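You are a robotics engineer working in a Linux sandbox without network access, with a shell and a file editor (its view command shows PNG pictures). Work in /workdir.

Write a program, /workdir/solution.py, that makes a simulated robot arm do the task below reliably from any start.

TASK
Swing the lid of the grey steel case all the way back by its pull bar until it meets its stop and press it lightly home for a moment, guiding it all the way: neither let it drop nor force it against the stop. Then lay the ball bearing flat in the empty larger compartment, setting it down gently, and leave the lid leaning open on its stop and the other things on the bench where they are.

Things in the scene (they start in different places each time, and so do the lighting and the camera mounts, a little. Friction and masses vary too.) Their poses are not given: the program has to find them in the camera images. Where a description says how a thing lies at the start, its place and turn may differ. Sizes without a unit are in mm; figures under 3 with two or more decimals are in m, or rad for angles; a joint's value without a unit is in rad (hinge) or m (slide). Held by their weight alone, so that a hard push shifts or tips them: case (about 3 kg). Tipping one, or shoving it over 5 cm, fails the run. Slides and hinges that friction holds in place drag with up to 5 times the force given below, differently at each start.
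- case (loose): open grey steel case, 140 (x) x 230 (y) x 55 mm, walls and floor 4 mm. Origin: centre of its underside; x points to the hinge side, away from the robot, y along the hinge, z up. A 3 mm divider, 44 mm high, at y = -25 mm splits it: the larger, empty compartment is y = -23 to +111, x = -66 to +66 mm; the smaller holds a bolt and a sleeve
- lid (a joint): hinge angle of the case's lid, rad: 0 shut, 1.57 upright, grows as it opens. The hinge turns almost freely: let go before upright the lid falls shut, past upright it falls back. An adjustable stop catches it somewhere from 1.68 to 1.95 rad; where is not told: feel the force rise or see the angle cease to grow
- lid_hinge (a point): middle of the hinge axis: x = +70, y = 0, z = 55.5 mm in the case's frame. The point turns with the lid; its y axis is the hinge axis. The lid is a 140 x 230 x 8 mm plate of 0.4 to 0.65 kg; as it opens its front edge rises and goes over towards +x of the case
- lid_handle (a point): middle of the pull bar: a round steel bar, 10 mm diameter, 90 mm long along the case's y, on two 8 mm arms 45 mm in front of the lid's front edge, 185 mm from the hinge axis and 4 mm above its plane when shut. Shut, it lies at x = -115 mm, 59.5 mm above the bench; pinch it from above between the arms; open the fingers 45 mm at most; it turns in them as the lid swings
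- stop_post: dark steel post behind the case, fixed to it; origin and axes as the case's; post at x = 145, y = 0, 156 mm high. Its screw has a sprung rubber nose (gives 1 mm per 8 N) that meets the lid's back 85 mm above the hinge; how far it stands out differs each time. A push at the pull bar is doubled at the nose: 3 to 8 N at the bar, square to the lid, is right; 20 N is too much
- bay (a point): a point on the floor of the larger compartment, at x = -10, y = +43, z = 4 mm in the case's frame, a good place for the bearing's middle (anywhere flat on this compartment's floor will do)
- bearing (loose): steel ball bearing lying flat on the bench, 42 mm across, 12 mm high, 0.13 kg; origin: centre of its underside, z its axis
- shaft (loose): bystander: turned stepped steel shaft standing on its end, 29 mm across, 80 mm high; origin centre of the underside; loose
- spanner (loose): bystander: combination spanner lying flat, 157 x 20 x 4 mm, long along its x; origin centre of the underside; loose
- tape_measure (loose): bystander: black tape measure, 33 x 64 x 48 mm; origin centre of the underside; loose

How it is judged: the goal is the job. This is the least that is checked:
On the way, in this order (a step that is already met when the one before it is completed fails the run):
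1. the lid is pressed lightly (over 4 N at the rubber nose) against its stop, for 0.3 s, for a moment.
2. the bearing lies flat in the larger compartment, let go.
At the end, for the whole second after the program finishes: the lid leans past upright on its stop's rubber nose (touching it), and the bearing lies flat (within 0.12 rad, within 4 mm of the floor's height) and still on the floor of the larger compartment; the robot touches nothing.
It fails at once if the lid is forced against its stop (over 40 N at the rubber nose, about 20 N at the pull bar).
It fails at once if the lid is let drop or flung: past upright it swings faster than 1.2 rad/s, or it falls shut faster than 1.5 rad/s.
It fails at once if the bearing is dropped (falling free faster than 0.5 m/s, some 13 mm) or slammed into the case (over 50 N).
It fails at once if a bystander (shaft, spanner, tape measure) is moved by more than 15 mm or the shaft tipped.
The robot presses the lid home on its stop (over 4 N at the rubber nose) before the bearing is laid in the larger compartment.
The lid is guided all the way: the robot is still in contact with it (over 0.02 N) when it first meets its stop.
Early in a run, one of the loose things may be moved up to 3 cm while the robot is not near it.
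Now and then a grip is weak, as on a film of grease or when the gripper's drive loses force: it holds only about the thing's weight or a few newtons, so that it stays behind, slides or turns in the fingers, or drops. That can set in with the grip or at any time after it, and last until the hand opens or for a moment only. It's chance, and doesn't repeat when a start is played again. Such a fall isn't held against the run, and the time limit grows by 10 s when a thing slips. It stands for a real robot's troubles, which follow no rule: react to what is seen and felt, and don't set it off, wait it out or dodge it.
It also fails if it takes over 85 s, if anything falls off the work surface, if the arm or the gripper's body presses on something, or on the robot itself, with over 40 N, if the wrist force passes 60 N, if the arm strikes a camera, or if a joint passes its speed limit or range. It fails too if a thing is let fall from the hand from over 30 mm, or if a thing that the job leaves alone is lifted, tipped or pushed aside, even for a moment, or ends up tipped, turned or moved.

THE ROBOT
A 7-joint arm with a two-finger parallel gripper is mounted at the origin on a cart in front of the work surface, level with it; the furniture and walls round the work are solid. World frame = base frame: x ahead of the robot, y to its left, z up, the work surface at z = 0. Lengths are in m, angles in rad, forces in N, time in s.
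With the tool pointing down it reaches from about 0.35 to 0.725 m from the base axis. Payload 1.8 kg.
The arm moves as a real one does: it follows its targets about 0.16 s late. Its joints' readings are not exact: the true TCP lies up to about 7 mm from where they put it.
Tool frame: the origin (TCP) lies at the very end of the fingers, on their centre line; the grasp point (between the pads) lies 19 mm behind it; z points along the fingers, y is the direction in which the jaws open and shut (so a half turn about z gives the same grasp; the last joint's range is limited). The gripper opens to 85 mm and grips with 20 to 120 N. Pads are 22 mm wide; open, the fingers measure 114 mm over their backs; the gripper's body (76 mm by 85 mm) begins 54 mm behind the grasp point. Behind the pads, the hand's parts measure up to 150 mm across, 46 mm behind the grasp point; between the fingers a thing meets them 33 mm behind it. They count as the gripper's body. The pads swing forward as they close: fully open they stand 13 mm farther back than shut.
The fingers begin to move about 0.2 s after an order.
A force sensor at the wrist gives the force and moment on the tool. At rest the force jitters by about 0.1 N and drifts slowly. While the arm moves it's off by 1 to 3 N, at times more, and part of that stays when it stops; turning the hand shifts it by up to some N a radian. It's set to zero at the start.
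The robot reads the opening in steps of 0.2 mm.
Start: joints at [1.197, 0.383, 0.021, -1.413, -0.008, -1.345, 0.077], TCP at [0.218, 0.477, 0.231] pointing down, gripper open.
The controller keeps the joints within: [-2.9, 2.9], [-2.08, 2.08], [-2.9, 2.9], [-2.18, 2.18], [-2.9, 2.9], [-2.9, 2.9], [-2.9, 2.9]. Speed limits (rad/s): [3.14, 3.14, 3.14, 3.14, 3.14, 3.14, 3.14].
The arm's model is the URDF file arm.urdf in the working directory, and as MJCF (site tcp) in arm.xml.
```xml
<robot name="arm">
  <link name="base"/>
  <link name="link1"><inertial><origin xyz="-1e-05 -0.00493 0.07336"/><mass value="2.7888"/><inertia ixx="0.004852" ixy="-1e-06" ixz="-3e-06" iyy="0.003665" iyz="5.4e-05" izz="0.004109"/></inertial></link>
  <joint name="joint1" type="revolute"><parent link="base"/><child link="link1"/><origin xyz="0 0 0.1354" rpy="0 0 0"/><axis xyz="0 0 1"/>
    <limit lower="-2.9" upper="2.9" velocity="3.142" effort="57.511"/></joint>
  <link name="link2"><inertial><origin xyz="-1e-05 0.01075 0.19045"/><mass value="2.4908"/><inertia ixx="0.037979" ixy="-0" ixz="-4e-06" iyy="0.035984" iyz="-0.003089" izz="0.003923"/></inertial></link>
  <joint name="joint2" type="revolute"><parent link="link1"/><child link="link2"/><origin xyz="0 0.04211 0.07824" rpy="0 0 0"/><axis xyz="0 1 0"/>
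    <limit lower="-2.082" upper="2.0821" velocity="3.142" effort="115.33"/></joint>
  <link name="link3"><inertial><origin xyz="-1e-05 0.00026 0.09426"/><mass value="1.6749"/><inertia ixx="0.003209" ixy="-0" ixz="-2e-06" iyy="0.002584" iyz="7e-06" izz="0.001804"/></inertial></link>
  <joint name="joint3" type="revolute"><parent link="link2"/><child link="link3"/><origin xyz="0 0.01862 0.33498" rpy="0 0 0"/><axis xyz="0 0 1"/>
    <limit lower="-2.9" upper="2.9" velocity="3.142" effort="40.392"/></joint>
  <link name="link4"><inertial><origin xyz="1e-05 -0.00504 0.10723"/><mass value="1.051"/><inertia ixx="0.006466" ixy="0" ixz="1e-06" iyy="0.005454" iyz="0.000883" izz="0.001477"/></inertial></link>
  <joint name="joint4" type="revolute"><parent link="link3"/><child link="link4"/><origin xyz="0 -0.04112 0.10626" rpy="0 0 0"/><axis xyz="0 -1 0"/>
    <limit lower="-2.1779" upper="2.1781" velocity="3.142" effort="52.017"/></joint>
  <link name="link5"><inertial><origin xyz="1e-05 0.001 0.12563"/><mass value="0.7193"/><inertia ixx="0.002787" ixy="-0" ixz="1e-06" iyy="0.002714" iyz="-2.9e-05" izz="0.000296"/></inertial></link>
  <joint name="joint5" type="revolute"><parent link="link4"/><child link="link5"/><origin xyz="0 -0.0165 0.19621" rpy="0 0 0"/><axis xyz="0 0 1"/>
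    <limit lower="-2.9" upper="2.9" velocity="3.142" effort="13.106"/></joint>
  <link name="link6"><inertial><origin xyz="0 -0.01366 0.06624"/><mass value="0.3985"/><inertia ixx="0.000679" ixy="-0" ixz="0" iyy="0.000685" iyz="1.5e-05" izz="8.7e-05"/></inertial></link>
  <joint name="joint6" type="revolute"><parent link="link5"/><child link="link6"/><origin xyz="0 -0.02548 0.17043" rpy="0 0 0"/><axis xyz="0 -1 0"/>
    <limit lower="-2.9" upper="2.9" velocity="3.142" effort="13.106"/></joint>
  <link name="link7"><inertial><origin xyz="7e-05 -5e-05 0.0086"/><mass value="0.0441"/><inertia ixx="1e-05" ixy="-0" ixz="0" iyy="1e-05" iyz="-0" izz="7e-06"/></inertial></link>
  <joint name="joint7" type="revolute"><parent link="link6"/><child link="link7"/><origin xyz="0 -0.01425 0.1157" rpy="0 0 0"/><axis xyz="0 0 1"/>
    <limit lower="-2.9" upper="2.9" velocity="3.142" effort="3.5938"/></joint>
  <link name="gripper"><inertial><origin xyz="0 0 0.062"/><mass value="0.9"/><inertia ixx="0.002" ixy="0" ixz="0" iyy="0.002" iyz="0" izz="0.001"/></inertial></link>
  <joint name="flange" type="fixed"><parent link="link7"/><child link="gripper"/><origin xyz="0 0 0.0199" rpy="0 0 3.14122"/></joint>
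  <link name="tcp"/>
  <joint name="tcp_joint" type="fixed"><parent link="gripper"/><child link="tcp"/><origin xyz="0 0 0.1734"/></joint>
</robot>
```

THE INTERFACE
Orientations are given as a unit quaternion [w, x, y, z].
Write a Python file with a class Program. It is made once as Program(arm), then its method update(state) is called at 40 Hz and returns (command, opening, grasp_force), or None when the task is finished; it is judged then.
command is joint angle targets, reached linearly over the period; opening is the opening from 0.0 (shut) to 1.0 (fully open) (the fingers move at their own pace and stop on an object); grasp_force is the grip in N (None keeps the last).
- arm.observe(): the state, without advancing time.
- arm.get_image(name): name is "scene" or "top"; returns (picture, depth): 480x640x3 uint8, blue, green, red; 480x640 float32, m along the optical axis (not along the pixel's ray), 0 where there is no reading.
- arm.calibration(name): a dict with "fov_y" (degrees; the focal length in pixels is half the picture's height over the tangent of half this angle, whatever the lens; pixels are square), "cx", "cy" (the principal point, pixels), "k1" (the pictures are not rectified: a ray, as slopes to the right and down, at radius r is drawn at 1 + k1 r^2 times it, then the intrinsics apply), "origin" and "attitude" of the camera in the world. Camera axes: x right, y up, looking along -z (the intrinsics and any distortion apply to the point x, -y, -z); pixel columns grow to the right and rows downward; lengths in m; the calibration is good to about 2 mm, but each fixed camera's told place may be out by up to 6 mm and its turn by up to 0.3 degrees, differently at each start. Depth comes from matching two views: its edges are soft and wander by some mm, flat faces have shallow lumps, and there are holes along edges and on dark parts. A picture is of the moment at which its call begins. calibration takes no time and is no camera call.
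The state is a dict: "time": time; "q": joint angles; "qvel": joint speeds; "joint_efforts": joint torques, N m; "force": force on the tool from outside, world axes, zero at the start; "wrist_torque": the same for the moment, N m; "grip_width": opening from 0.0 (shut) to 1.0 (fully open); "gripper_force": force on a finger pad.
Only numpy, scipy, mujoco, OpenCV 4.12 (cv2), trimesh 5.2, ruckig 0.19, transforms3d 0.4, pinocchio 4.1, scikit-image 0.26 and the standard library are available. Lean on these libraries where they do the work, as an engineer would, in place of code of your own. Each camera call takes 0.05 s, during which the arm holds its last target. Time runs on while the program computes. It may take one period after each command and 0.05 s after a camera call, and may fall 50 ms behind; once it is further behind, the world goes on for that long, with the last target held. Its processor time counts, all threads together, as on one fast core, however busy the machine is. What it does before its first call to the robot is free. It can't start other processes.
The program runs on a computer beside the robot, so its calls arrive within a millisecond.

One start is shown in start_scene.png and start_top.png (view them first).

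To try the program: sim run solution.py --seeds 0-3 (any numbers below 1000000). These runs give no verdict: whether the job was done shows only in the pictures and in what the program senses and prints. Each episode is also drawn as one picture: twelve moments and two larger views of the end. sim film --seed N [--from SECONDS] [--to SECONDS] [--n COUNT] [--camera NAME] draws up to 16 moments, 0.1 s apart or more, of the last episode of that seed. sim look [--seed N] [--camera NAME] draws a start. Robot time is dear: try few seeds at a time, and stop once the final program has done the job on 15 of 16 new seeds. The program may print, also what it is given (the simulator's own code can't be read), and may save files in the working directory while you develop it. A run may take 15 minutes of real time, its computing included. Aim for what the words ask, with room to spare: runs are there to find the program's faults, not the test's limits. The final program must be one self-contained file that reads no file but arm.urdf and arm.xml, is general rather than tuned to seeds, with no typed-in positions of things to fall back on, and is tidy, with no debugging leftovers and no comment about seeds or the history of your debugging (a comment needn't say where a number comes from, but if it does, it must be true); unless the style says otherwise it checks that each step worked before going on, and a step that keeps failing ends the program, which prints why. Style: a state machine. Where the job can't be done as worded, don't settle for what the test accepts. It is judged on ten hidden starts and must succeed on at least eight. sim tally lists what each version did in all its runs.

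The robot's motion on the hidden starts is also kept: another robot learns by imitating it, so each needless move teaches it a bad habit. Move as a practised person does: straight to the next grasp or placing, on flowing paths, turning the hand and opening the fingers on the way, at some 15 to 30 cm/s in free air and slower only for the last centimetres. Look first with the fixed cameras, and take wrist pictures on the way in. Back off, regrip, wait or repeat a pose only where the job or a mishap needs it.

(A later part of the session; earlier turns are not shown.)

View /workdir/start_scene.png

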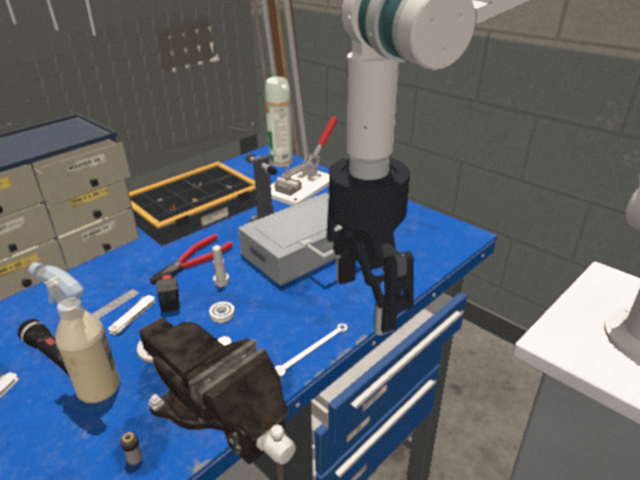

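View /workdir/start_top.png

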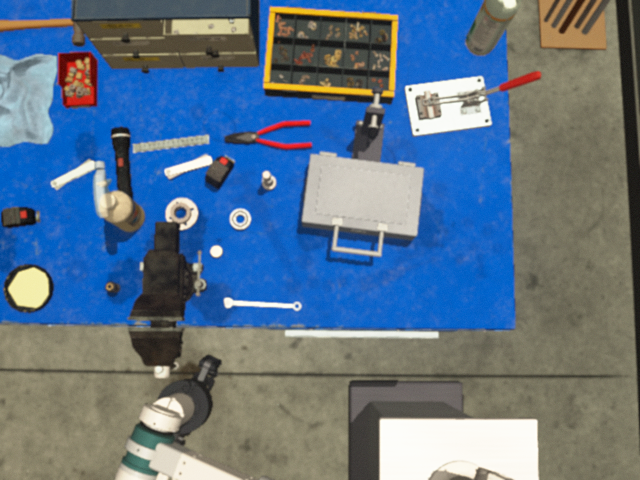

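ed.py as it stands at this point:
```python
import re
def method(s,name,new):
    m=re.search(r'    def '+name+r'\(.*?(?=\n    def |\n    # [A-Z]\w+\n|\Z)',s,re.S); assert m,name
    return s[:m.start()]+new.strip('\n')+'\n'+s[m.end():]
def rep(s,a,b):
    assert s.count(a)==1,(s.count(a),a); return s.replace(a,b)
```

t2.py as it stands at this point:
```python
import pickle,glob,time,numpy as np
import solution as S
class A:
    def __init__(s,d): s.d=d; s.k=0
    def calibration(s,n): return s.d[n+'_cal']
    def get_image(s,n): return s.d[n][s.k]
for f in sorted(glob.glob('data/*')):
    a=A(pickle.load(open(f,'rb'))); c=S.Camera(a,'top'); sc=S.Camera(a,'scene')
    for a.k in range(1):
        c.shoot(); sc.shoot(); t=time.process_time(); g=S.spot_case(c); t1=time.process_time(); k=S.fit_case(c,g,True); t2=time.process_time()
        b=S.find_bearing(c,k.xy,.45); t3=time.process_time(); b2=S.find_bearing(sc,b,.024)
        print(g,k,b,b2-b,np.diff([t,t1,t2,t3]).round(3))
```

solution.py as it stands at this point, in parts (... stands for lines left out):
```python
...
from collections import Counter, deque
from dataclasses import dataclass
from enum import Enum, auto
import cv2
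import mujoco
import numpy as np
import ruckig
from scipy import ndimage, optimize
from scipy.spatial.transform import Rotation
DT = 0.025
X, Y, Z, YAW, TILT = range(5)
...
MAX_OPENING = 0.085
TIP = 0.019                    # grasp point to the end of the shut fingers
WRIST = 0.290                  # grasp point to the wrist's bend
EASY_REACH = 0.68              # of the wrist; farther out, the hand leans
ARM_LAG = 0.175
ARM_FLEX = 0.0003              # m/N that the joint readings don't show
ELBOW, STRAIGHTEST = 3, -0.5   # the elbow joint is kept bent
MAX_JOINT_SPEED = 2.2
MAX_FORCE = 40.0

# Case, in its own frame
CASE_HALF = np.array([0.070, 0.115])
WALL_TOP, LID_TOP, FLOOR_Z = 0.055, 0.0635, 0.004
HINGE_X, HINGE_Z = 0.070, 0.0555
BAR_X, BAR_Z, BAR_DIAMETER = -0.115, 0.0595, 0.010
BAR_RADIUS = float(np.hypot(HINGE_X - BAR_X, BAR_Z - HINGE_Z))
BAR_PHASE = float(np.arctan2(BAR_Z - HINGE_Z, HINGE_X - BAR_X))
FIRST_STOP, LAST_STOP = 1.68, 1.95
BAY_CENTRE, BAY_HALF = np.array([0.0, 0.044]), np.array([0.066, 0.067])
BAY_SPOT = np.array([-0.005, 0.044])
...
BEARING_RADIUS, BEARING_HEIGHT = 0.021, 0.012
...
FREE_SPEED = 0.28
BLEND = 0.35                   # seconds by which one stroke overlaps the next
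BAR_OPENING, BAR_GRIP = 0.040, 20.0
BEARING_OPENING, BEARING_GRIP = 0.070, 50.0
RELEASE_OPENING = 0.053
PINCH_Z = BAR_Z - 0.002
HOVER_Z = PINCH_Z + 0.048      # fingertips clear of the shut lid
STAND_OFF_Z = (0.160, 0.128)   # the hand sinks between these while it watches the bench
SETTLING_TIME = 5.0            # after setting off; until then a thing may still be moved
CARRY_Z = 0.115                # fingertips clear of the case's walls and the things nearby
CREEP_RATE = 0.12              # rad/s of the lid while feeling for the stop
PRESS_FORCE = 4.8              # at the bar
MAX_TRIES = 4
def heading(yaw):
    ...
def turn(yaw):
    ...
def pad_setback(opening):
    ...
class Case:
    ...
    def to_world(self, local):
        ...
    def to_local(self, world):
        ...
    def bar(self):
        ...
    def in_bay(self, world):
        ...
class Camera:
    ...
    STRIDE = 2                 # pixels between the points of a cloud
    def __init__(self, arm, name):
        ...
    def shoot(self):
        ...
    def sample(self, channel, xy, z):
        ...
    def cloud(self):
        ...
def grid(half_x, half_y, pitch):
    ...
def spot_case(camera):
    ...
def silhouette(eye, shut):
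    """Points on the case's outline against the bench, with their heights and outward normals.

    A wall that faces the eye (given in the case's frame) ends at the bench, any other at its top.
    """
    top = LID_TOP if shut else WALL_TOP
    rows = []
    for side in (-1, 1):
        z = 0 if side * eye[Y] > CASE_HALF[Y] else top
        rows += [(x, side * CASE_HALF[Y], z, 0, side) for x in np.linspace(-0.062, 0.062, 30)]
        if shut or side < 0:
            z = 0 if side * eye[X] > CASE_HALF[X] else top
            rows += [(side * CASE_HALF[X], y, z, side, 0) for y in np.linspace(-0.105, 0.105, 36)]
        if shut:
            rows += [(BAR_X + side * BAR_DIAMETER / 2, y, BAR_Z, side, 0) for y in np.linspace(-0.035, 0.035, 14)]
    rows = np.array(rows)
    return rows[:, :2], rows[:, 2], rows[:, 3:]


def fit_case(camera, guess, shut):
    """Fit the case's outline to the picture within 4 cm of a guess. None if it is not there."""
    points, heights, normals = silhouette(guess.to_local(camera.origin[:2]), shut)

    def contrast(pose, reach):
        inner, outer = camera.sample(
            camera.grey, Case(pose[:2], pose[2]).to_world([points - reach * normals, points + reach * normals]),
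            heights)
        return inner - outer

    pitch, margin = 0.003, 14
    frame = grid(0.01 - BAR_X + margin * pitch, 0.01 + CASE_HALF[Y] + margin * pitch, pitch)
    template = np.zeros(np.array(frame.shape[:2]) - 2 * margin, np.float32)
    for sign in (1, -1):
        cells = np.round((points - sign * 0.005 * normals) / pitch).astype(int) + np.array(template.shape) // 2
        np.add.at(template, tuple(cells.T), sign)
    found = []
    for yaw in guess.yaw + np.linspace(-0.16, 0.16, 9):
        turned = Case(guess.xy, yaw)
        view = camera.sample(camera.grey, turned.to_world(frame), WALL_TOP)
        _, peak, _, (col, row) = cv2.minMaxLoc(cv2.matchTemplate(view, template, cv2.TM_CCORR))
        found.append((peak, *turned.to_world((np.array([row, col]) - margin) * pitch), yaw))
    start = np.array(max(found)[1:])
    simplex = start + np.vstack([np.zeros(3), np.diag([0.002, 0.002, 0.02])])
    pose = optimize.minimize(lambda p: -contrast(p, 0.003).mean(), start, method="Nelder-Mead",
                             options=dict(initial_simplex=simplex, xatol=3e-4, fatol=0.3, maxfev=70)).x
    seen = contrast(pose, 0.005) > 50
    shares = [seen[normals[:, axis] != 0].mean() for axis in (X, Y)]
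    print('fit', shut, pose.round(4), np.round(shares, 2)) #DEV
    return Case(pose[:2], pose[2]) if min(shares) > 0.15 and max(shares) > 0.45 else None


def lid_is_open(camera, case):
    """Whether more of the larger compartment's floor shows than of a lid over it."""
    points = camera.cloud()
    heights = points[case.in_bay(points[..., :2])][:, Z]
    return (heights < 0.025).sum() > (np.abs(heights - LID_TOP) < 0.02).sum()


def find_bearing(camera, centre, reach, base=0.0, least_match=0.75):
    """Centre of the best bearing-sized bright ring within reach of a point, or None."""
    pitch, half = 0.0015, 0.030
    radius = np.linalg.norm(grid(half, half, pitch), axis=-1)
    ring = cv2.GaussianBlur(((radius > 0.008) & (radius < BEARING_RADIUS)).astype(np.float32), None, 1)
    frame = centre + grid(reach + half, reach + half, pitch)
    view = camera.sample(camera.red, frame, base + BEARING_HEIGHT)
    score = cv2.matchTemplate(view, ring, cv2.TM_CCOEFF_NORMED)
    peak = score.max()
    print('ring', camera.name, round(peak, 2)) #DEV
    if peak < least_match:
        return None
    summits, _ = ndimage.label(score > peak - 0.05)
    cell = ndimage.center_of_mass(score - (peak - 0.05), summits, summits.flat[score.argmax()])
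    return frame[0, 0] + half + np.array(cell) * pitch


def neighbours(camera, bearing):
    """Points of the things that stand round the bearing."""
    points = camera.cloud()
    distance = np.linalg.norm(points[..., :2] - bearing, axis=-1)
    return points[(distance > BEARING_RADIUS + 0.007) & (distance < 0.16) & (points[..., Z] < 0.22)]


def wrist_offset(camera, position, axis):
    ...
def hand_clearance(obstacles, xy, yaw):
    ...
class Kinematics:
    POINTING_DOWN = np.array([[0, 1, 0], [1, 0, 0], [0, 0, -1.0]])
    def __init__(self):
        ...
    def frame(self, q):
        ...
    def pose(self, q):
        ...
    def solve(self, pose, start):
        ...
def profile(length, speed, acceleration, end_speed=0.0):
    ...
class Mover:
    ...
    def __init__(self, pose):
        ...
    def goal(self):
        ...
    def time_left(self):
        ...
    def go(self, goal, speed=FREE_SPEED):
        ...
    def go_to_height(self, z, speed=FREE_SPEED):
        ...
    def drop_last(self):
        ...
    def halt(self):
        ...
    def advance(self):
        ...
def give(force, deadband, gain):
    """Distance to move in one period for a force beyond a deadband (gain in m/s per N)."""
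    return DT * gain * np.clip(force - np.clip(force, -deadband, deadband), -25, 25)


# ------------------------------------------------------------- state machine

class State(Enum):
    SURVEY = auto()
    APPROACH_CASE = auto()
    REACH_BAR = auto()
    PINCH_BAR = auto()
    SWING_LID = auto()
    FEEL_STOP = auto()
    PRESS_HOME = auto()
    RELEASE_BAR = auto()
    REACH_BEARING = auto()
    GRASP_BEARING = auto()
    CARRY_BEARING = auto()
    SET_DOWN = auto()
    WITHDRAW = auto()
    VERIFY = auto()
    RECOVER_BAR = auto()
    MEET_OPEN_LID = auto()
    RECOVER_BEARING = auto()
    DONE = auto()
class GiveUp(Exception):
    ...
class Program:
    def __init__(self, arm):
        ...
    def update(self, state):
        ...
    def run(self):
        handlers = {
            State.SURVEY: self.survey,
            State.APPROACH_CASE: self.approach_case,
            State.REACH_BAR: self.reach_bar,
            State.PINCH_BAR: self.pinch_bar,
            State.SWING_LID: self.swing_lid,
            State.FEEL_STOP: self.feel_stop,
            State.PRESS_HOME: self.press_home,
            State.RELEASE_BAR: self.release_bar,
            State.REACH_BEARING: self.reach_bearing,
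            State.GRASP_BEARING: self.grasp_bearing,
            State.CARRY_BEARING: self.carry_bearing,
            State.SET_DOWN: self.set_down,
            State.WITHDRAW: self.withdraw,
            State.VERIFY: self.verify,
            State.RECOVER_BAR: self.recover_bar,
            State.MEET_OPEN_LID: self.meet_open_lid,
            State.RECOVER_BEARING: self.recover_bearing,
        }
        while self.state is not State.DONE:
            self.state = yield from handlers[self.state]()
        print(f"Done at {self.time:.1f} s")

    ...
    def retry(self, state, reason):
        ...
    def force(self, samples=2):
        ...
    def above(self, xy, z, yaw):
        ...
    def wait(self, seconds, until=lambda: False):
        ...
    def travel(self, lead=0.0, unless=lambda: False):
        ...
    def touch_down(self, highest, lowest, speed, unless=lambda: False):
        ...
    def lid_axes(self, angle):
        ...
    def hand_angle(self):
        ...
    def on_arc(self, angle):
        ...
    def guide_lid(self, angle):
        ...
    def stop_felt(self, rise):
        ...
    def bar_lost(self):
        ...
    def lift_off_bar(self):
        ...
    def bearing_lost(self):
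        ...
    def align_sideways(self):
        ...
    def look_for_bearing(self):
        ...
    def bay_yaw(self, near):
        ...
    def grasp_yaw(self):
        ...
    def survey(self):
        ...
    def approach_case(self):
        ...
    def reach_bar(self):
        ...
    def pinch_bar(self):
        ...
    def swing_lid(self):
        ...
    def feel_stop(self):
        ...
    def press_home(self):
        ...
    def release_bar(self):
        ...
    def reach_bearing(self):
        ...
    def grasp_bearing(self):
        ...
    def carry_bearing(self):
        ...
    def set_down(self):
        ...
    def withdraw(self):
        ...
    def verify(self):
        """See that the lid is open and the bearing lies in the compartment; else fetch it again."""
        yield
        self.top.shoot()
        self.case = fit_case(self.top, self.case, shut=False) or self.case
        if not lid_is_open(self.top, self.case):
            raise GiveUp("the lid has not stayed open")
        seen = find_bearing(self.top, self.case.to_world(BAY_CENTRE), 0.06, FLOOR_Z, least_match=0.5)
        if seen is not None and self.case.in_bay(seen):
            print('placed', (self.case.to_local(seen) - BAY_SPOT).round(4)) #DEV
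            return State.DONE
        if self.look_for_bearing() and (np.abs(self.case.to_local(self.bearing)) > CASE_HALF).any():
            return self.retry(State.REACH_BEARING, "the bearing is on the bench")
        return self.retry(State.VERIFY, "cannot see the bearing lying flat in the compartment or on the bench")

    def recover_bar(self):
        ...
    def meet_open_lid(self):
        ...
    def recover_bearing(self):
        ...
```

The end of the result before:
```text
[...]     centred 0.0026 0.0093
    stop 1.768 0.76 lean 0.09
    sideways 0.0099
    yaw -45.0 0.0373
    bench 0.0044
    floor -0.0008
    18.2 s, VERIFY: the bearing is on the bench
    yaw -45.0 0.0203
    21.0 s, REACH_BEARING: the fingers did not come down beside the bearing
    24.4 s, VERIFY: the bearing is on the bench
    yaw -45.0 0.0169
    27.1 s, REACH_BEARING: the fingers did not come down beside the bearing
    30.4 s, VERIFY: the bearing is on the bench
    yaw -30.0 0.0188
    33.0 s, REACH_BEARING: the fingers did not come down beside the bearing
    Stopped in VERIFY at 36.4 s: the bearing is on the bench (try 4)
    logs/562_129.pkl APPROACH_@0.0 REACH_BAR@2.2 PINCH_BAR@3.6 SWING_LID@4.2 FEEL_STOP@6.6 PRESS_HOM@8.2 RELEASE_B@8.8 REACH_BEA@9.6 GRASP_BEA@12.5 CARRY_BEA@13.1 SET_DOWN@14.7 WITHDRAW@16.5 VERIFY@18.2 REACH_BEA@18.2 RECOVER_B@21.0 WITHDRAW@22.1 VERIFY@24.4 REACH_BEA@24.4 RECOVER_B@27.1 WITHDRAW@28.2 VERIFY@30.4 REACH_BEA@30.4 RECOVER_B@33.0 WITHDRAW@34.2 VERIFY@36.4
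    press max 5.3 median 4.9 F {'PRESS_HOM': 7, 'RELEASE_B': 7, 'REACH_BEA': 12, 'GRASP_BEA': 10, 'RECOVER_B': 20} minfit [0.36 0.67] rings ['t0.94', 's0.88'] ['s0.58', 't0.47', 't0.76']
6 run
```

```bash
cd /workdir; python - <<'E'
import pickle,glob,numpy as np,cv2
T=[]
for f in sorted(glob.glob('logs/*')):
    d=pickle.load(open(f,'rb')); t0=[l['time'] for l in d['log'] if l['state']=='VERIFY'][0]
    t,n,(img,_)=[i for i in d['imgs'] if i[1]=='top' and i[0]>=t0][0]
    T.append(cv2.resize(img[70:310,140:480],None,fx=1.7,fy=1.7,interpolation=cv2.INTER_CUBIC))
cv2.imwrite('pics/m.png',np.vstack([np.hstack(T[:3]),np.hstack(T[3:])]))
E
```

View /workdir/pics/m.png

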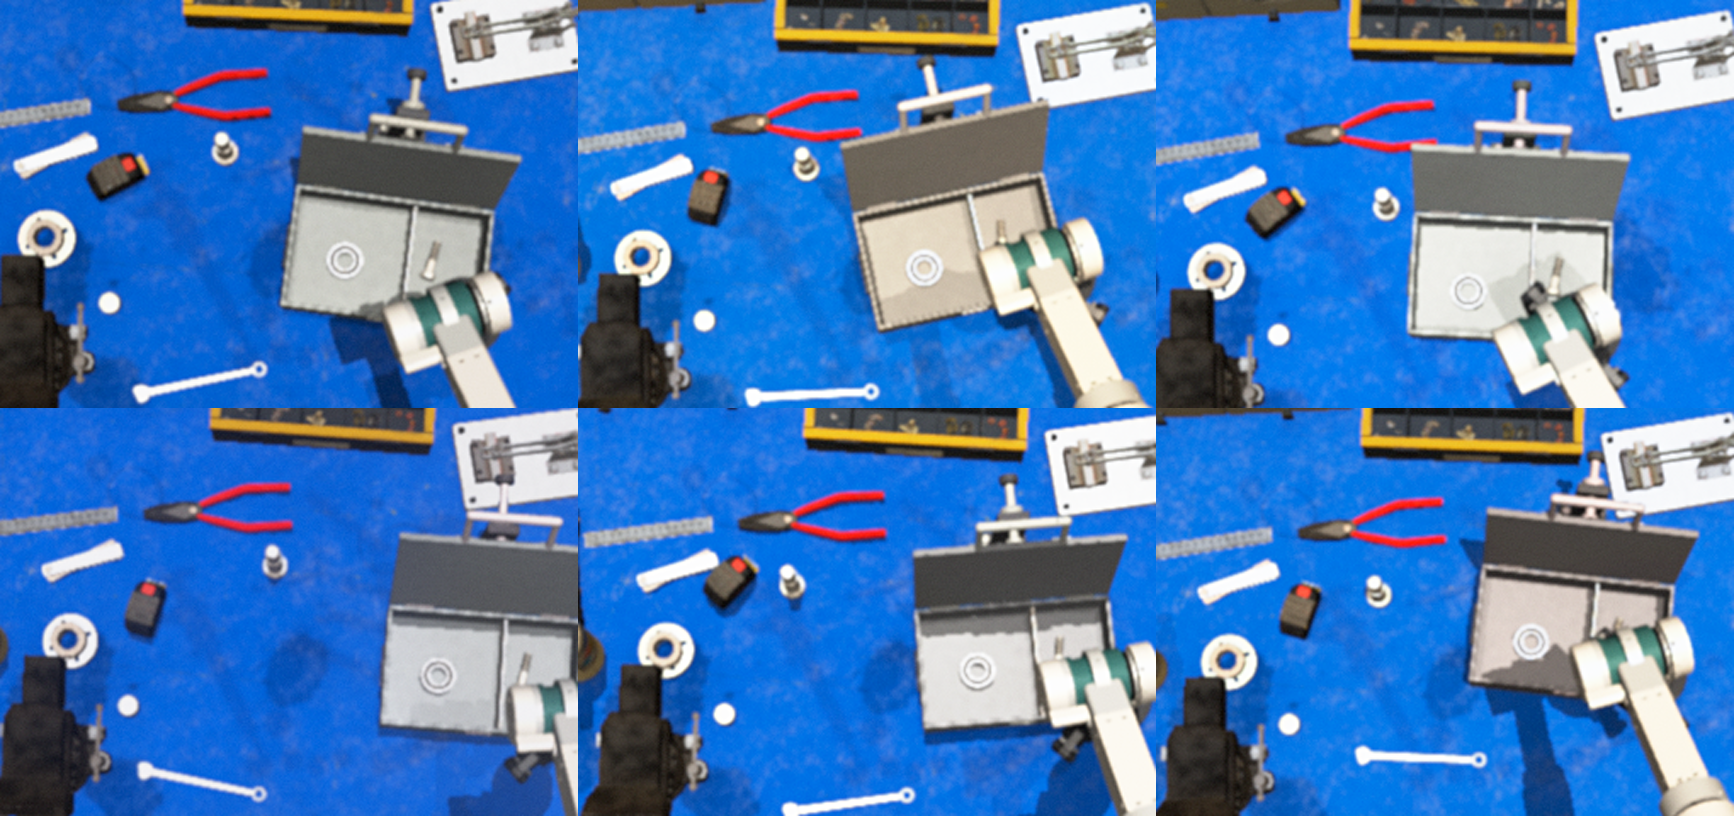

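```bash
cd /workdir; cat > t5.py <<'E'
import pickle,glob,numpy as np,cv2
import solution as S
S.print=lambda *a:None
np.set_printoptions(precision=2,suppress=True,linewidth=220)
def tm(kind,pitch,half):
    r=np.linalg.norm(S.grid(half,half,pitch),axis=-1)
    if kind==0: T=((r>.0085)&(r<.013))|((r>.017)&(r<.021))
    if kind==1: T=np.interp(r,[.006,.0085,.012,.0145,.0165,.0185,.020,.0225],[0,.5,1,-.5,0,1,1,0])
    if kind==2: T=np.interp(r,[.006,.010,.015,.019,.023],[0,1,-.5,1,0])
    return cv2.GaussianBlur(T.astype('f4'),None,.7)
for f in sorted(glob.glob('logs/*')):
    d=pickle.load(open(f,'rb')); t0=[l['time'] for l in d['log'] if l['state']=='VERIFY'][0]
    class A:
        def calibration(s,n): return d['cal'][n]
        def get_image(s,n): return cur
    c=S.Camera(A(),'top'); tg=[l['time'] for l in d['log'] if l['state']=='GRASP_BEARING'][0]
    for t1 in (t0,tg):
        cur=[i for i in d['imgs'] if i[1]=='top' and i[0]>=t1][0][2]; c.shoot(); case=S.fit_case(c,S.Case(*d['case']),False)
        fr=case.to_world(S.BAY_CENTRE+S.grid(.072,.072,.0015)); v=c.sample(c.red,fr,.016); out=[]
        for k in range(3):
            s=cv2.matchTemplate(v,tm(k,.0015,.024),cv2.TM_CCOEFF_NORMED); i,j=np.unravel_index(s.argmax(),s.shape); out.append(s.max())
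        p=fr[i+16,j+16]; a=np.linspace(0,6.28,40); rr=np.arange(0,.026,.0015)
        print(f,np.array(out),((case.to_local(p)-S.BAY_SPOT)*1e3).round(), c.sample(c.red,p+rr[:,None,None]*np.c_[np.cos(a),np.sin(a)],.016).mean(1).round() if t1==t0 else 'empty')
E
python t5.py
```

```text
logs/528_171.pkl [0.73 0.82 0.77] [0. 1.] [204. 204. 202. 199. 194. 194. 207. 223. 223. 202. 186. 203. 227. 234. 223. 207. 200. 200.]
logs/528_171.pkl [0.36 0.3  0.27] [-41. -44.] empty
logs/534_182.pkl [0.62 0.65 0.61] [-1. -0.] [231. 231. 231. 228. 222. 221. 228. 237. 236. 225. 214. 226. 239. 243. 235. 223. 218. 219.]
logs/534_182.pkl [0.34 0.29 0.25] [-43. -44.] empty
logs/542_206.pkl [0.36 0.46 0.5 ] [-7.  3.] [234. 234. 234. 232. 228. 227. 232. 237. 233. 219. 210. 222. 238. 243. 238. 231. 228. 231.]
logs/542_206.pkl [0.36 0.3  0.26] [46. 40.] empty
logs/546_82.pkl [0.5  0.58 0.55] [2. 4.] [205. 205. 203. 196. 187. 186. 198. 212. 211. 192. 180. 192. 215. 223. 213. 198. 192. 196.]
logs/546_82.pkl [0.36 0.3  0.27] [35. 44.] empty
logs/562_129.pkl [0.52 0.54 0.49] [5. 0.] [228. 226. 218. 206. 200. 207. 227. 239. 238. 224. 212. 222. 240. 244. 236. 221. 213. 218.]
logs/562_129.pkl [0.35 0.29 0.25] [-38.  48.] empty
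logs/565_136.pkl [0.48 0.47 0.43] [-4. -1.] [225. 225. 224. 217. 210. 210. 221. 231. 229. 218. 210. 221. 235. 239. 230. 212. 198. 193.]
logs/565_136.pkl [0.36 0.3  0.26] [ 45. -39.] empty
```

```bash
cd /workdir; python - <<'E'
from ed import *
s=open('solution.py').read()
a=s.index("def find_bearing("); b=s.index("def neighbours(")
s=s[:a]+'''def find_bearing(camera, centre, reach, least_match=0.84):
    """Centre of the best bearing-sized bright ring on the bench within reach of a point, or None."""
    pitch, half = 0.0015, 0.030
    radius = np.linalg.norm(grid(half, half, pitch), axis=-1)
    ring = cv2.GaussianBlur(((radius > 0.008) & (radius < BEARING_RADIUS)).astype(np.float32), None, 1)
    frame = centre + grid(reach + half, reach + half, pitch)
    score = cv2.matchTemplate(camera.sample(camera.red, frame, BEARING_HEIGHT), ring, cv2.TM_CCOEFF_NORMED)
    peak = score.max()
    print('ring', camera.name, round(peak, 2)) #DEV
    if peak < least_match:
        return None
    summits, _ = ndimage.label(score > peak - 0.05)
    cell = ndimage.center_of_mass(score - (peak - 0.05), summits, summits.flat[score.argmax()])
    return frame[0, 0] + half + np.array(cell) * pitch


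def bearing_in_bay(camera, case):
    """Whether the bearing lies flat in the larger compartment. On grey steel it shows by its two races."""
    pitch, half = 0.001, BEARING_RADIUS + 0.001
    radius = np.linalg.norm(grid(half, half, pitch), axis=-1)
    races = np.cos(2 * np.pi * (radius - 0.011) / 0.0083) * ((radius > 0.005) & (radius < BEARING_RADIUS))
    frame = case.to_world(BAY_CENTRE + grid(*(BAY_HALF + 0.005), pitch))
    view = camera.sample(camera.red, frame, FLOOR_Z + BEARING_HEIGHT)
    detail = np.clip(view - cv2.GaussianBlur(view, None, 3), -10, 10)
    score = cv2.matchTemplate(detail, races.astype(np.float32), cv2.TM_CCOEFF_NORMED)
    print('races', round(score.max(), 2), np.array(np.unravel_index(score.argmax(), score.shape)) - np.array(score.shape) // 2 + [5, 0]) #DEV
    return score.max() > 0.45


'''+s[b:]
a=s.index("        seen = find_bearing(self.top, self.case.to_world(BAY_CENTRE)"); b=s.index("            return State.DONE\n")
s=s[:a]+"        if bearing_in_bay(self.top, self.case):\n"+s[b:]
open('solution.py','w').write(s)
s=open('t5.py').read()
s=s[:s.index("        fr=case")].replace("S.print=lambda *a:None","S.print=lambda *a:print(*a) if a[0]=='races' else None")+"        S.bearing_in_bay(c,case)\n"
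open('t5.py','w').write(s)
E
python t5.py; python - <<'E'
import pickle,glob,numpy as np
np.set_printoptions(precision=2,suppress=True,linewidth=200)
for f in sorted(glob.glob('/workdir/logs/*')):
    d=pickle.load(open(f,'rb')); L=d['log']; t0=[l['time'] for l in L if l['state']=='VERIFY'][0]
    for st in ('REACH_BEARING','CARRY_BEARING','SET_DOWN','WITHDRAW'):
        M=[l for l in L if l['state']==st and l['time']<t0]; F=np.array([l['force'] for l in M]); k=np.linalg.norm(F-np.median(F,0),axis=1).argmax()
        print(st[:7],f"{M[k]['time']-M[0]['time']:.1f}/{M[-1]['time']-M[0]['time']:.1f}",(F[k]-np.median(F,0)).round(1),end=' | ')
    print(f[-12:])
E
python plot.py logs/542_206.pkl 0 20
```

View /workdir/pics/m.png

```text
races 0.83 [1 2]
races 0.19 [-20  50]
races 0.85 [-1  0]
races 0.17 [-15 -28]
races 0.82 [-8  3]
races 0.19 [-39  41]
races 0.84 [2 4]
races 0.21 [29 13]
races 0.81 [5 0]
races 0.17 [ 5 33]
races 0.79 [-4 -1]
races 0.18 [-19   6]
REACH_B 1.4/2.8 [-4.   0.7  0.1] | CARRY_B 0.0/1.6 [-0.1 -0.3 10.2] | SET_DOW 1.9/1.9 [-2.6 -0.5  8.2] | WITHDRA 0.0/1.6 [-2.3 -0.1  3.3] | /528_171.pkl
REACH_B 2.7/2.7 [-0.5 -0.4  4.3] | CARRY_B 1.0/1.2 [ 1.5  2.2 -0. ] | SET_DOW 1.7/1.8 [-0.5  0.2  4.1] | WITHDRA 0.9/1.6 [2.7 3.8 0. ] | /534_182.pkl
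REACH_B 0.4/2.7 [ 0.5 -3.2  2.1] | CARRY_B 0.0/1.3 [ 0.5 -1.   3.2] | SET_DOW 0.1/1.9 [ 0.3 -4.6 -1.8] | WITHDRA 1.0/1.6 [-1.1  2.3 -0.9] | /542_206.pkl
REACH_B 0.5/2.7 [-3.8  0.7  0.7] | CARRY_B 0.8/1.4 [-0.9  2.5  1.2] | SET_DOW 1.8/1.9 [-1.2 -0.4  6.5] | WITHDRA 0.9/1.7 [ 3.2  1.9 -1.5] | s/546_82.pkl
REACH_B 1.5/2.9 [-0.4  2.7  2.2] | CARRY_B 0.9/1.6 [2.2 1.3 1.8] | SET_DOW 1.8/1.8 [-0.4 -0.1  4. ] | WITHDRA 0.9/1.7 [1.2 1.2 1.8] | /562_129.pkl
REACH_B 1.0/2.4 [0.4 3.1 1.1] | CARRY_B 0.0/1.1 [1.2 0.1 2.7] | SET_DOW 1.7/1.9 [-0.2  0.3  5.4] | WITHDRA 1.4/1.7 [ 0.2  0.9 -2.4] | /565_136.pkl
```

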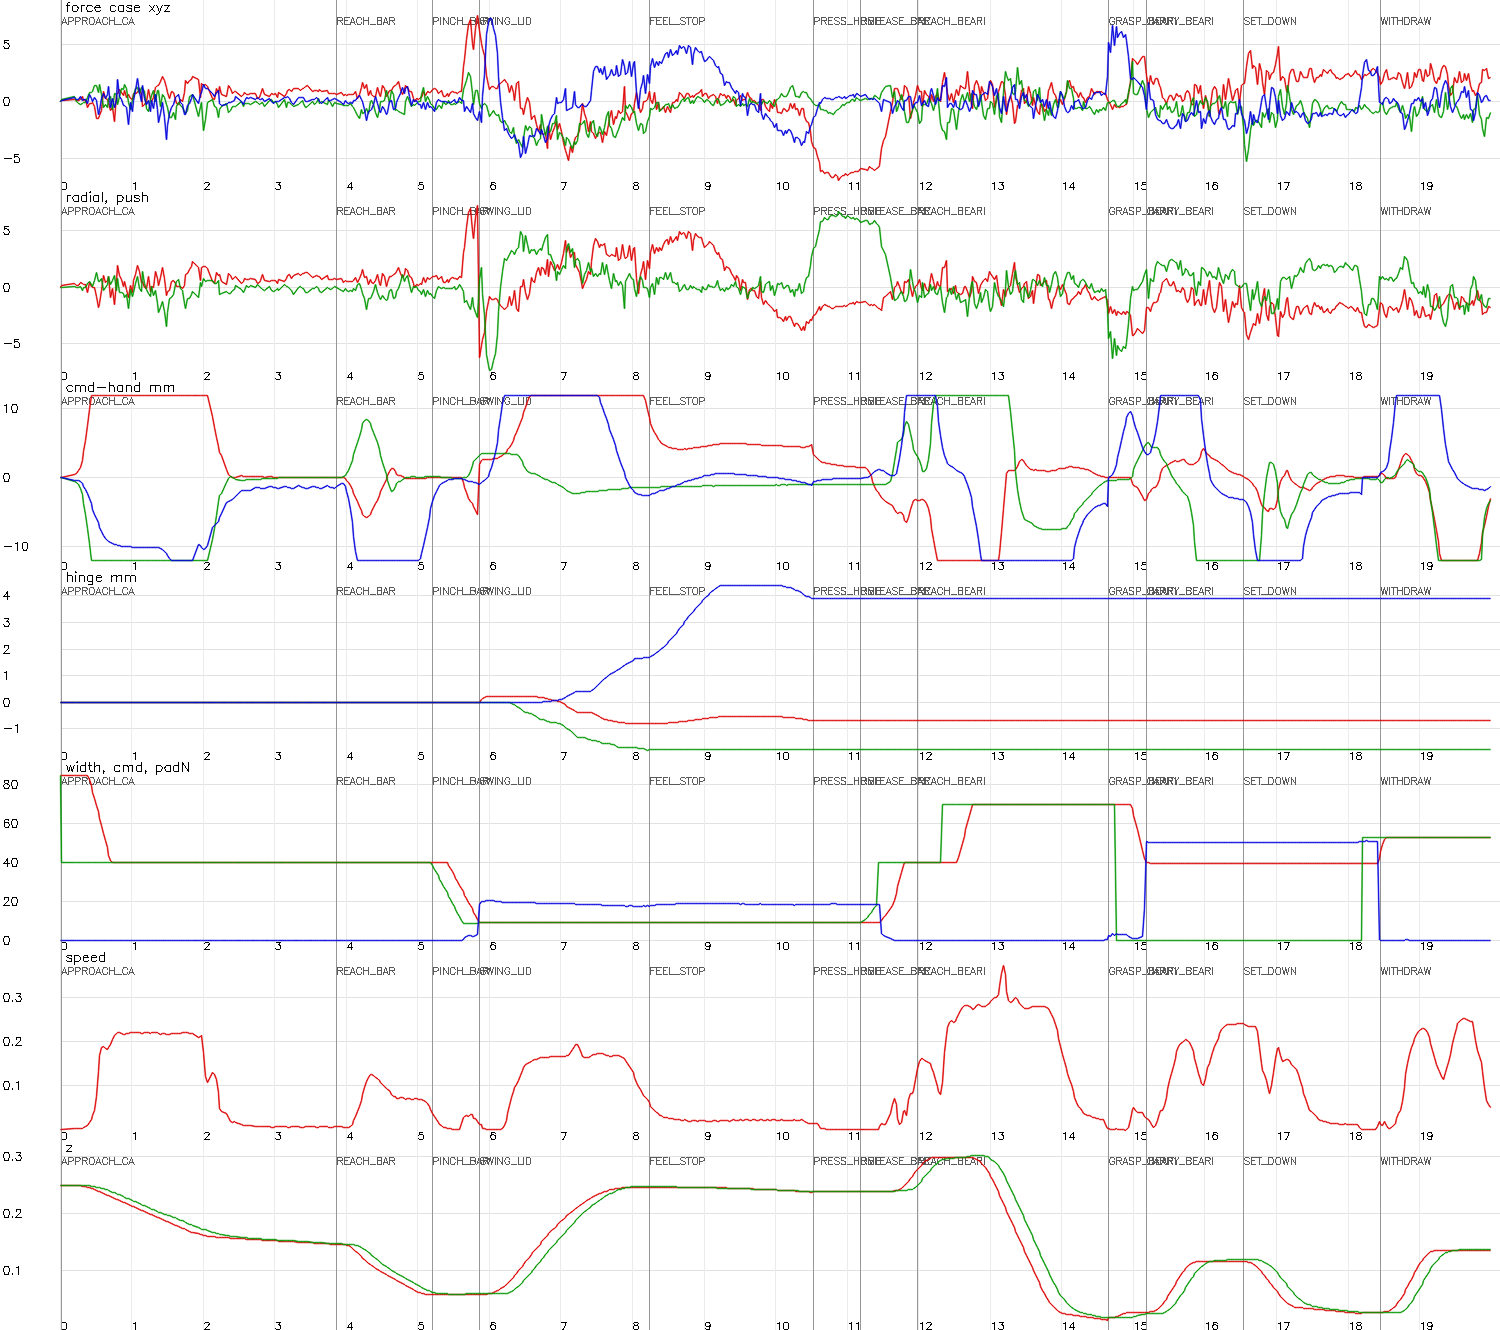

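```bash
cd /workdir; cat > t6.py <<'E'
import pickle,glob,numpy as np,cv2,sys
import solution as S
sh=[]
S.print=lambda *a:sh.append(a[2:]) if a[0]=='fit' else None
np.set_printoptions(precision=3,suppress=True,linewidth=220)
T=[]
for f in sorted(glob.glob('logs/*')):
    d=pickle.load(open(f,'rb')); t0=[l['time'] for l in d['log'] if l['state']=='REACH_BAR'][0];tg=[l['time'] for l in d['log'] if l['state']=='GRASP_BEARING'][0]
    class A:
        def calibration(s,n): return d['cal'][n]
        def get_image(s,n): return cur
    c=S.Camera(A(),'top'); c0=S.Case(*d['case']); sh.clear()
    for t,n,cur in d['imgs']:
        if n=='top' and t<=t0: c.shoot(); S.fit_case(c,c0,True); last=cur[0]
    T.append(c.sample(last,c0.to_world(S.grid(.17,.17,.001))[::-1,::-1],.06))
    cur=[i for i in d['imgs'] if i[1]=='top' and i[0]>=tg][0][2]; c.shoot(); S.fit_case(c,c0,False)
    print(f,*[f'({p[0]*1e3-c0.xy[0]*1e3:.0f},{p[1]*1e3-c0.xy[1]*1e3:.0f},{(p[2]-c0.yaw)*1e3:.0f}|{s[0]:.2f})' for p,s in sh])
T+=[T[0]*0]*(-len(T)%3); cv2.imwrite('pics/m.png',np.vstack([np.hstack(T[i:i+3]) for i in range(0,len(T),3)]))
E
python t6.py
```

View /workdir/pics/m.png

```text
logs/528_171.pkl (0,0,-0|0.76) (0,0,2|0.62) (0,-0,1|0.42) (1,-0,1|0.38) (0,-0,1|0.37) (0,-0,1|0.37) (-1,0,17|1.00)
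logs/534_182.pkl (-0,-0,-1|0.76) (17,5,1|0.61) (18,4,20|1.00)
logs/542_206.pkl (0,-0,-1|0.78) (0,-0,0|0.72) (-0,-0,-0|0.47) (-0,-0,1|0.36) (-0,0,-0|0.37) (-0,-0,-0|0.38) (-0,-0,0|0.37) (-0,0,-0|0.36) (-0,-0,-0|0.38) (-0,-0,1|0.37) (-0,0,-0|0.38) (-9,16,2|0.35) (-11,17,-6|1.00)
logs/546_82.pkl (-0,-0,-0|0.76) (0,-0,2|0.47) (8,-1,-3|0.14) (8,-1,-2|0.13) (8,-1,-4|0.13) (8,-1,-4|0.13) (8,-1,-2|0.14) (8,-1,-4|0.14) (8,-1,-2|0.14) (-17,-10,-2|0.28) (-18,-10,19|1.00)
logs/562_129.pkl (-0,0,-0|0.77) (-13,20,6|0.36) (-12,20,12|1.00)
logs/565_136.pkl (-0,-0,-1|0.79) (14,19,-2|0.51) (14,18,-1|0.81)
```

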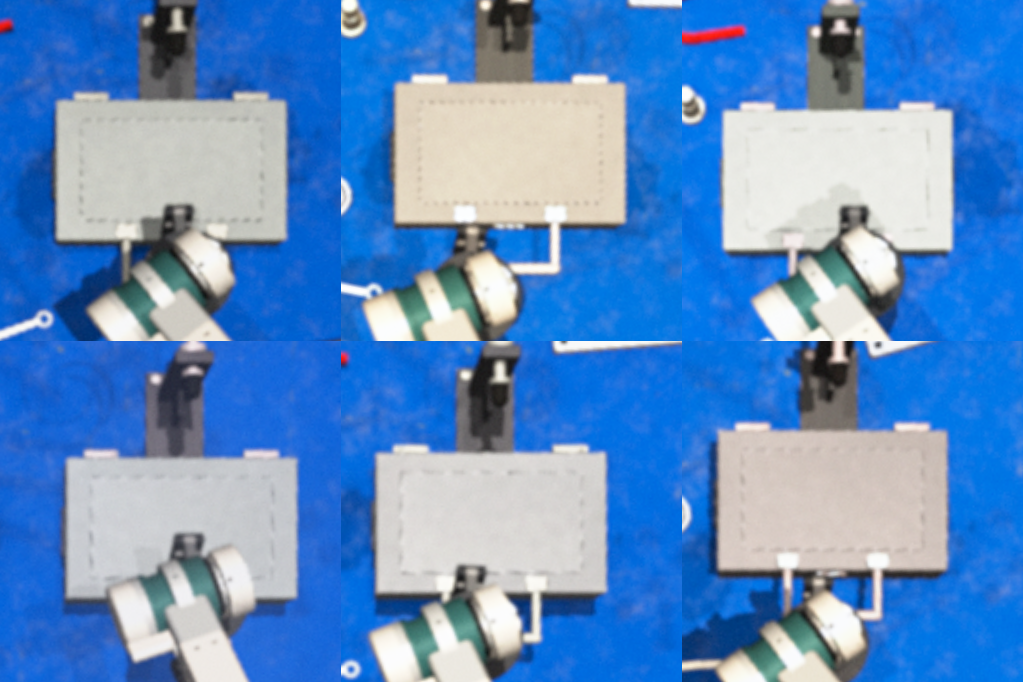

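```bash
cd /workdir; python - <<'E'
from ed import *
s=open('solution.py').read()
a=s.index("    top = LID_TOP if shut"); b=s.index("    rows = np.array(rows)")
s=s[:a]+'''    top = LID_TOP if shut else WALL_TOP
    front_z = 0 if eye[X] < -CASE_HALF[X] else top
    rows = [(-CASE_HALF[X], y, front_z, -1, 0) for y in np.linspace(-0.108, 0.108, 37)]
    for side in (-1, 1):
        z = 0 if side * eye[Y] > CASE_HALF[Y] else top
        rows += [(x, side * CASE_HALF[Y], z, 0, side) for x in np.linspace(-0.062, 0.062, 30)]
        if shut:
            rows += [(BAR_X + side * BAR_DIAMETER / 2, y, BAR_Z, side, 0) for y in np.linspace(-0.035, 0.035, 14)]
            rows += [(x, side * y, top, 1, 0) for x, y0, y1 in BACK_EDGE for y in np.arange(y0, y1, 0.003)]
'''+s[b:]
s=rep(s,"HINGE_X, HINGE_Z =","""# Stretches (x, from |y|, to |y|) of the shut case's back, beside the post's foot; the hinges stand out
BACK_EDGE = ((0.070, 0.036, 0.058), (0.077, 0.068, 0.093), (0.070, 0.103, 0.111))
HINGE_X, HINGE_Z =""")
s=rep(s,"if min(shares) > 0.15 and max(shares) > 0.45 else","if min(shares) > 0.25 else")
open('solution.py','w').write(s)
E
python t6.py;  sed -i 's/S.find_bearing(sc,b,.024)/S.find_bearing(sc,b,.024,.6)/' t2.py; python t2.py | grep fit
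cat > inj.py <<'E'
import sys; sys.path.insert(0,'/workdir')
import numpy as np, dev, solution as S
MODE={'514':'bar_early','520':'bearing_lift','526':'bearing_mid','575':'bar_late','542':'bearing_bay','565':'bar_mid'}
class Program(dev.Program):
    t0=None
    def inject(s,r):
        m=MODE.get(getattr(s,'first','')[:3]); n=s.state.name
        if s.t0 is None and m:
            hit={'bar_early':n=='SWING_LID' and s.angle>.02,'bar_mid':n=='SWING_LID' and s.angle>.7,'bar_late':n=='FEEL_STOP' and s.angle>1.66,
                 'bearing_lift':n=='CARRY_BEARING','bearing_mid':n=='CARRY_BEARING' and s.case.to_local(s.mover.pose[:2])[1]<.30,'bearing_bay':n=='SET_DOWN'}[m]
            if hit: s.t0=s.time; s.st=n; print('INJECT',m,s.time)
        if s.t0 is not None and s.time<s.t0+(1.0 if m=='bar_mid' else .45):
            if m=='bar_late': s.hinge[2]+=.0022
            return r[0],(.035 if m[:3]=='bar' else .05)/.085,r[2]
        return r
E
rm logs/*; sim run inj.py --seeds 0-4 | grep -v drawn
```

```text
logs/528_171.pkl (0,-0,1|0.97) (0,-0,2|0.84) (1,-0,2|0.62) (1,-0,1|0.61) (1,-0,2|0.59) (1,-0,2|0.58) (-0,0,16|1.00)
logs/534_182.pkl (0,0,-1|0.97) (17,5,-0|0.83) (18,4,18|1.00)
logs/542_206.pkl (0,-0,2|0.98) (0,-0,3|0.90) (0,-0,4|0.70) (0,-0,3|0.60) (0,-0,3|0.60) (0,-0,3|0.61) (0,-0,3|0.61) (0,-0,3|0.61) (0,-0,3|0.61) (0,-0,3|0.61) (0,-0,4|0.61) (-8,16,-1|0.58) (-11,17,-6|1.00)
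logs/546_82.pkl (0,-0,1|0.96) (1,-0,1|0.70) (1,-0,1|0.55) (1,-0,0|0.48) (1,-0,1|0.49) (1,-0,1|0.48) (1,-0,1|0.48) (1,-0,1|0.48) (1,-0,0|0.48) (-17,-10,-1|0.49) (-18,-10,18|1.00)
logs/562_129.pkl (0,0,1|0.96) (-13,20,3|0.61) (-12,20,11|1.00)
logs/565_136.pkl (0,-0,-2|0.98) (14,18,-2|0.71) (14,18,-2|0.78)
fit True [0.575  0.1597 0.052 ] [0.97 1.  ]
fit True [0.5201 0.1425 0.27  ] [0.96 1.  ]
fit True [ 0.5147  0.1066 -0.2916] [0.97 1.  ]
fit True [ 0.5264  0.0742 -0.2459] [0.98 1.  ]
fit True [ 0.5418  0.2063 -0.0737] [0.98 1.  ]
fit True [ 0.5654  0.1357 -0.1329] [0.98 1.  ]
seed 0: ran (20.89 s, 0.07 s of it while the program computed)
  peaks (forces smoothed over 0.04 s; joint_speed as a share of its limit): {'wrist_N': 7.06, 'joint_speed': 0.22}
  printed:
    bearing [0.5383 0.309 ] [-0.0058 -0.0001]
    case moved 3.225 [0.01  0.013]
    centred 0.0055 0.0093
    stop 1.862 0.83 lean 0.0
    sideways 0.003
    yaw 45.0 0.0247
    bench 0.0043
    floor -0.0014
    races 0.84 [-2 -2]
    Done at 19.5 s
    logs/515_107.pkl APPROACH_@0.0 REACH_BAR@3.2 PINCH_BAR@4.6 SWING_LID@5.2 FEEL_STOP@7.6 PRESS_HOM@10.0 RELEASE_B@10.7 REACH_BEA@11.4 GRASP_BEA@14.2 CARRY_BEA@14.7 SET_DOWN@15.9 WITHDRAW@17.8 VERIFY@19.4 DONE@19.5
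    press max 6.5 median 6.0 F {'SWING_LID': 7, 'PRESS_HOM': 8, 'RELEASE_B': 7, 'GRASP_BEA': 9} minfit [0.62 0.73] rings ['t0.92', 's0.80'] ['t0.92', 't0.92', 't0.93']
seed 1: ran (24.47 s, 0.1 s of it while the program computed)
  peaks (forces smoothed over 0.04 s; joint_speed as a share of its limit): {'wrist_N': 6.86, 'joint_speed': 0.44}
  printed:
    bearing [0.518  0.3631] [ 0.0009 -0.0008]
    case moved 3.75 [-0.008 -0.018]
    centred 0.0047 0.0093
    stop 1.768 0.17 lean 0.0
    sideways 0.0116
    yaw -45.0 0.0396
    bench 0.0047
    INJECT bearing_lift 14.25
    15.1 s, CARRY_BEARING: the bearing slipped from the fingers
    yaw -45.0 0.0479
    bench 0.0046
    floor -0.0021
    races 0.76 [2 2]
    Done at 23.0 s
    logs/520_142.pkl APPROACH_@0.0 REACH_BAR@3.8 PINCH_BAR@5.1 SWING_LID@5.8 FEEL_STOP@8.1 PRESS_HOM@9.7 RELEASE_B@10.3 REACH_BEA@11.1 GRASP_BEA@13.7 CARRY_BEA@14.2 RECOVER_B@15.1 REACH_BEA@15.3 GRASP_BEA@17.2 CARRY_BEA@17.7 SET_DOWN@19.4 WITHDRAW@21.3 VERIFY@23.0 DONE@23.0
    press max 6.6 median 6.1 F {'PINCH_BAR': 8, 'SWING_LID': 8, 'SET_DOWN': 7} minfit [0.51 0.83] rings ['t0.93', 's0.80'] ['t0.93', 't0.93', 's0.71']
seed 2: ran (27.37 s)
  peaks (forces smoothed over 0.04 s; joint_speed as a share of its limit): {'wrist_N': 7.14, 'joint_speed': 0.37}
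  printed:
    bearing [0.5412 0.4197] [-0.0075  0.0048]
    bearing moved 2.15 [0.009 0.027]
    centred 0.0058 0.0093
    stop 1.825 0.54 lean 0.0
    sideways 0.007
    yaw -60.0 0.028
    bench 0.005
    INJECT bearing_mid 14.775
    15.6 s, CARRY_BEARING: the bearing slipped from the fingers
    races 0.18 [-40  47]
    17.4 s, VERIFY: the bearing is on the bench
    yaw -45.0 0.0554
    bench 0.0042
    floor -0.0017
    races 0.77 [0 4]
    Done at 26.0 s
    logs/526_74.pkl APPROACH_@0.0 REACH_BAR@2.1 PINCH_BAR@3.5 SWING_LID@4.2 FEEL_STOP@6.6 PRESS_HOM@8.7 RELEASE_B@9.3 REACH_BEA@10.1 GRASP_BEA@13.3 CARRY_BEA@13.8 RECOVER_B@15.6 WITHDRAW@15.9 VERIFY@17.4 REACH_BEA@17.4 GRASP_BEA@20.4 CARRY_BEA@20.9 SET_DOWN@22.4 WITHDRAW@24.3 VERIFY@26.0 DONE@26.0
    press max 6.3 median 5.8 F {'PINCH_BAR': 8, 'SWING_LID': 7, 'PRESS_HOM': 7, 'GRASP_BEA': 7} minfit [0.68 0.72] rings ['t0.91', 's0.78'] ['s0.37', 't0.62', 't0.92']
seed 3: ran (24.97 s, 0.05 s of it while the program computed)
  peaks (forces smoothed over 0.04 s; joint_speed as a share of its limit): {'wrist_N': 6.08, 'joint_speed': 0.46}
  printed:
    bearing [0.5629 0.3535] [0.0009 0.0036]
    case moved 3.9 [-0.02  0.  ]
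    centred 0.001 0.0093
    INJECT bar_late 8.675
    9.6 s, FEEL_STOP: the bar slipped from the fingers
    stop 1.625 0.21 lean 0.14
    sideways 0.0022
    yaw -45.0 0.0274
    bench 0.0048
    floor -0.0019
    races 0.81 [2 3]
    Done at 23.6 s
    logs/575_160.pkl APPROACH_@0.0 REACH_BAR@3.9 PINCH_BAR@5.2 SWING_LID@5.9 FEEL_STOP@8.3 RECOVER_B@9.6 MEET_OPEN@10.6 FEEL_STOP@12.7 PRESS_HOM@13.9 RELEASE_B@14.6 REACH_BEA@15.5 GRASP_BEA@18.1 CARRY_BEA@18.6 SET_DOWN@19.9 WITHDRAW@21.9 VERIFY@23.6 DONE@23.6
    press max 5.8 median 5.7 F {'SWING_LID': 7, 'FEEL_STOP': 9, 'RELEASE_B': 7} minfit [0.49 0.73] rings ['t0.92', 's0.84'] ['t0.92', 't0.92', 't0.92']
seed 4: ran (21.17 s)
  peaks (forces smoothed over 0.04 s; joint_speed as a share of its limit): {'wrist_N': 7.13, 'joint_speed': 0.32}
  printed:
    bearing [0.5378 0.4447] [0.002  0.0004]
    case moved 3.825 [-0.008  0.016]
    centred 0.0072 0.0093
    stop 1.854 1.05 lean 0.12
    sideways 0.0079
    yaw 15.0 0.0262
    bench 0.005
    INJECT bearing_bay 16.55
    17.4 s, SET_DOWN: the bearing slipped from the fingers
    races 0.76 [  0 -44]
    Done at 19.8 s
    logs/542_206.pkl APPROACH_@0.0 REACH_BAR@3.8 PINCH_BAR@5.2 SWING_LID@5.8 FEEL_STOP@8.2 PRESS_HOM@10.6 RELEASE_B@11.2 REACH_BEA@12.0 GRASP_BEA@14.7 CARRY_BEA@15.2 SET_DOWN@16.6 RECOVER_B@17.4 WITHDRAW@18.4 VERIFY@19.8 DONE@19.8
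    press max 6.5 median 6.0 F {'PINCH_BAR': 8, 'SWING_LID': 7, 'PRESS_HOM': 7, 'RECOVER_B': 8} minfit [0.46 0.85] rings ['t0.94', 's0.85'] ['t0.94', 't0.94', 's0.32']
5 run
```

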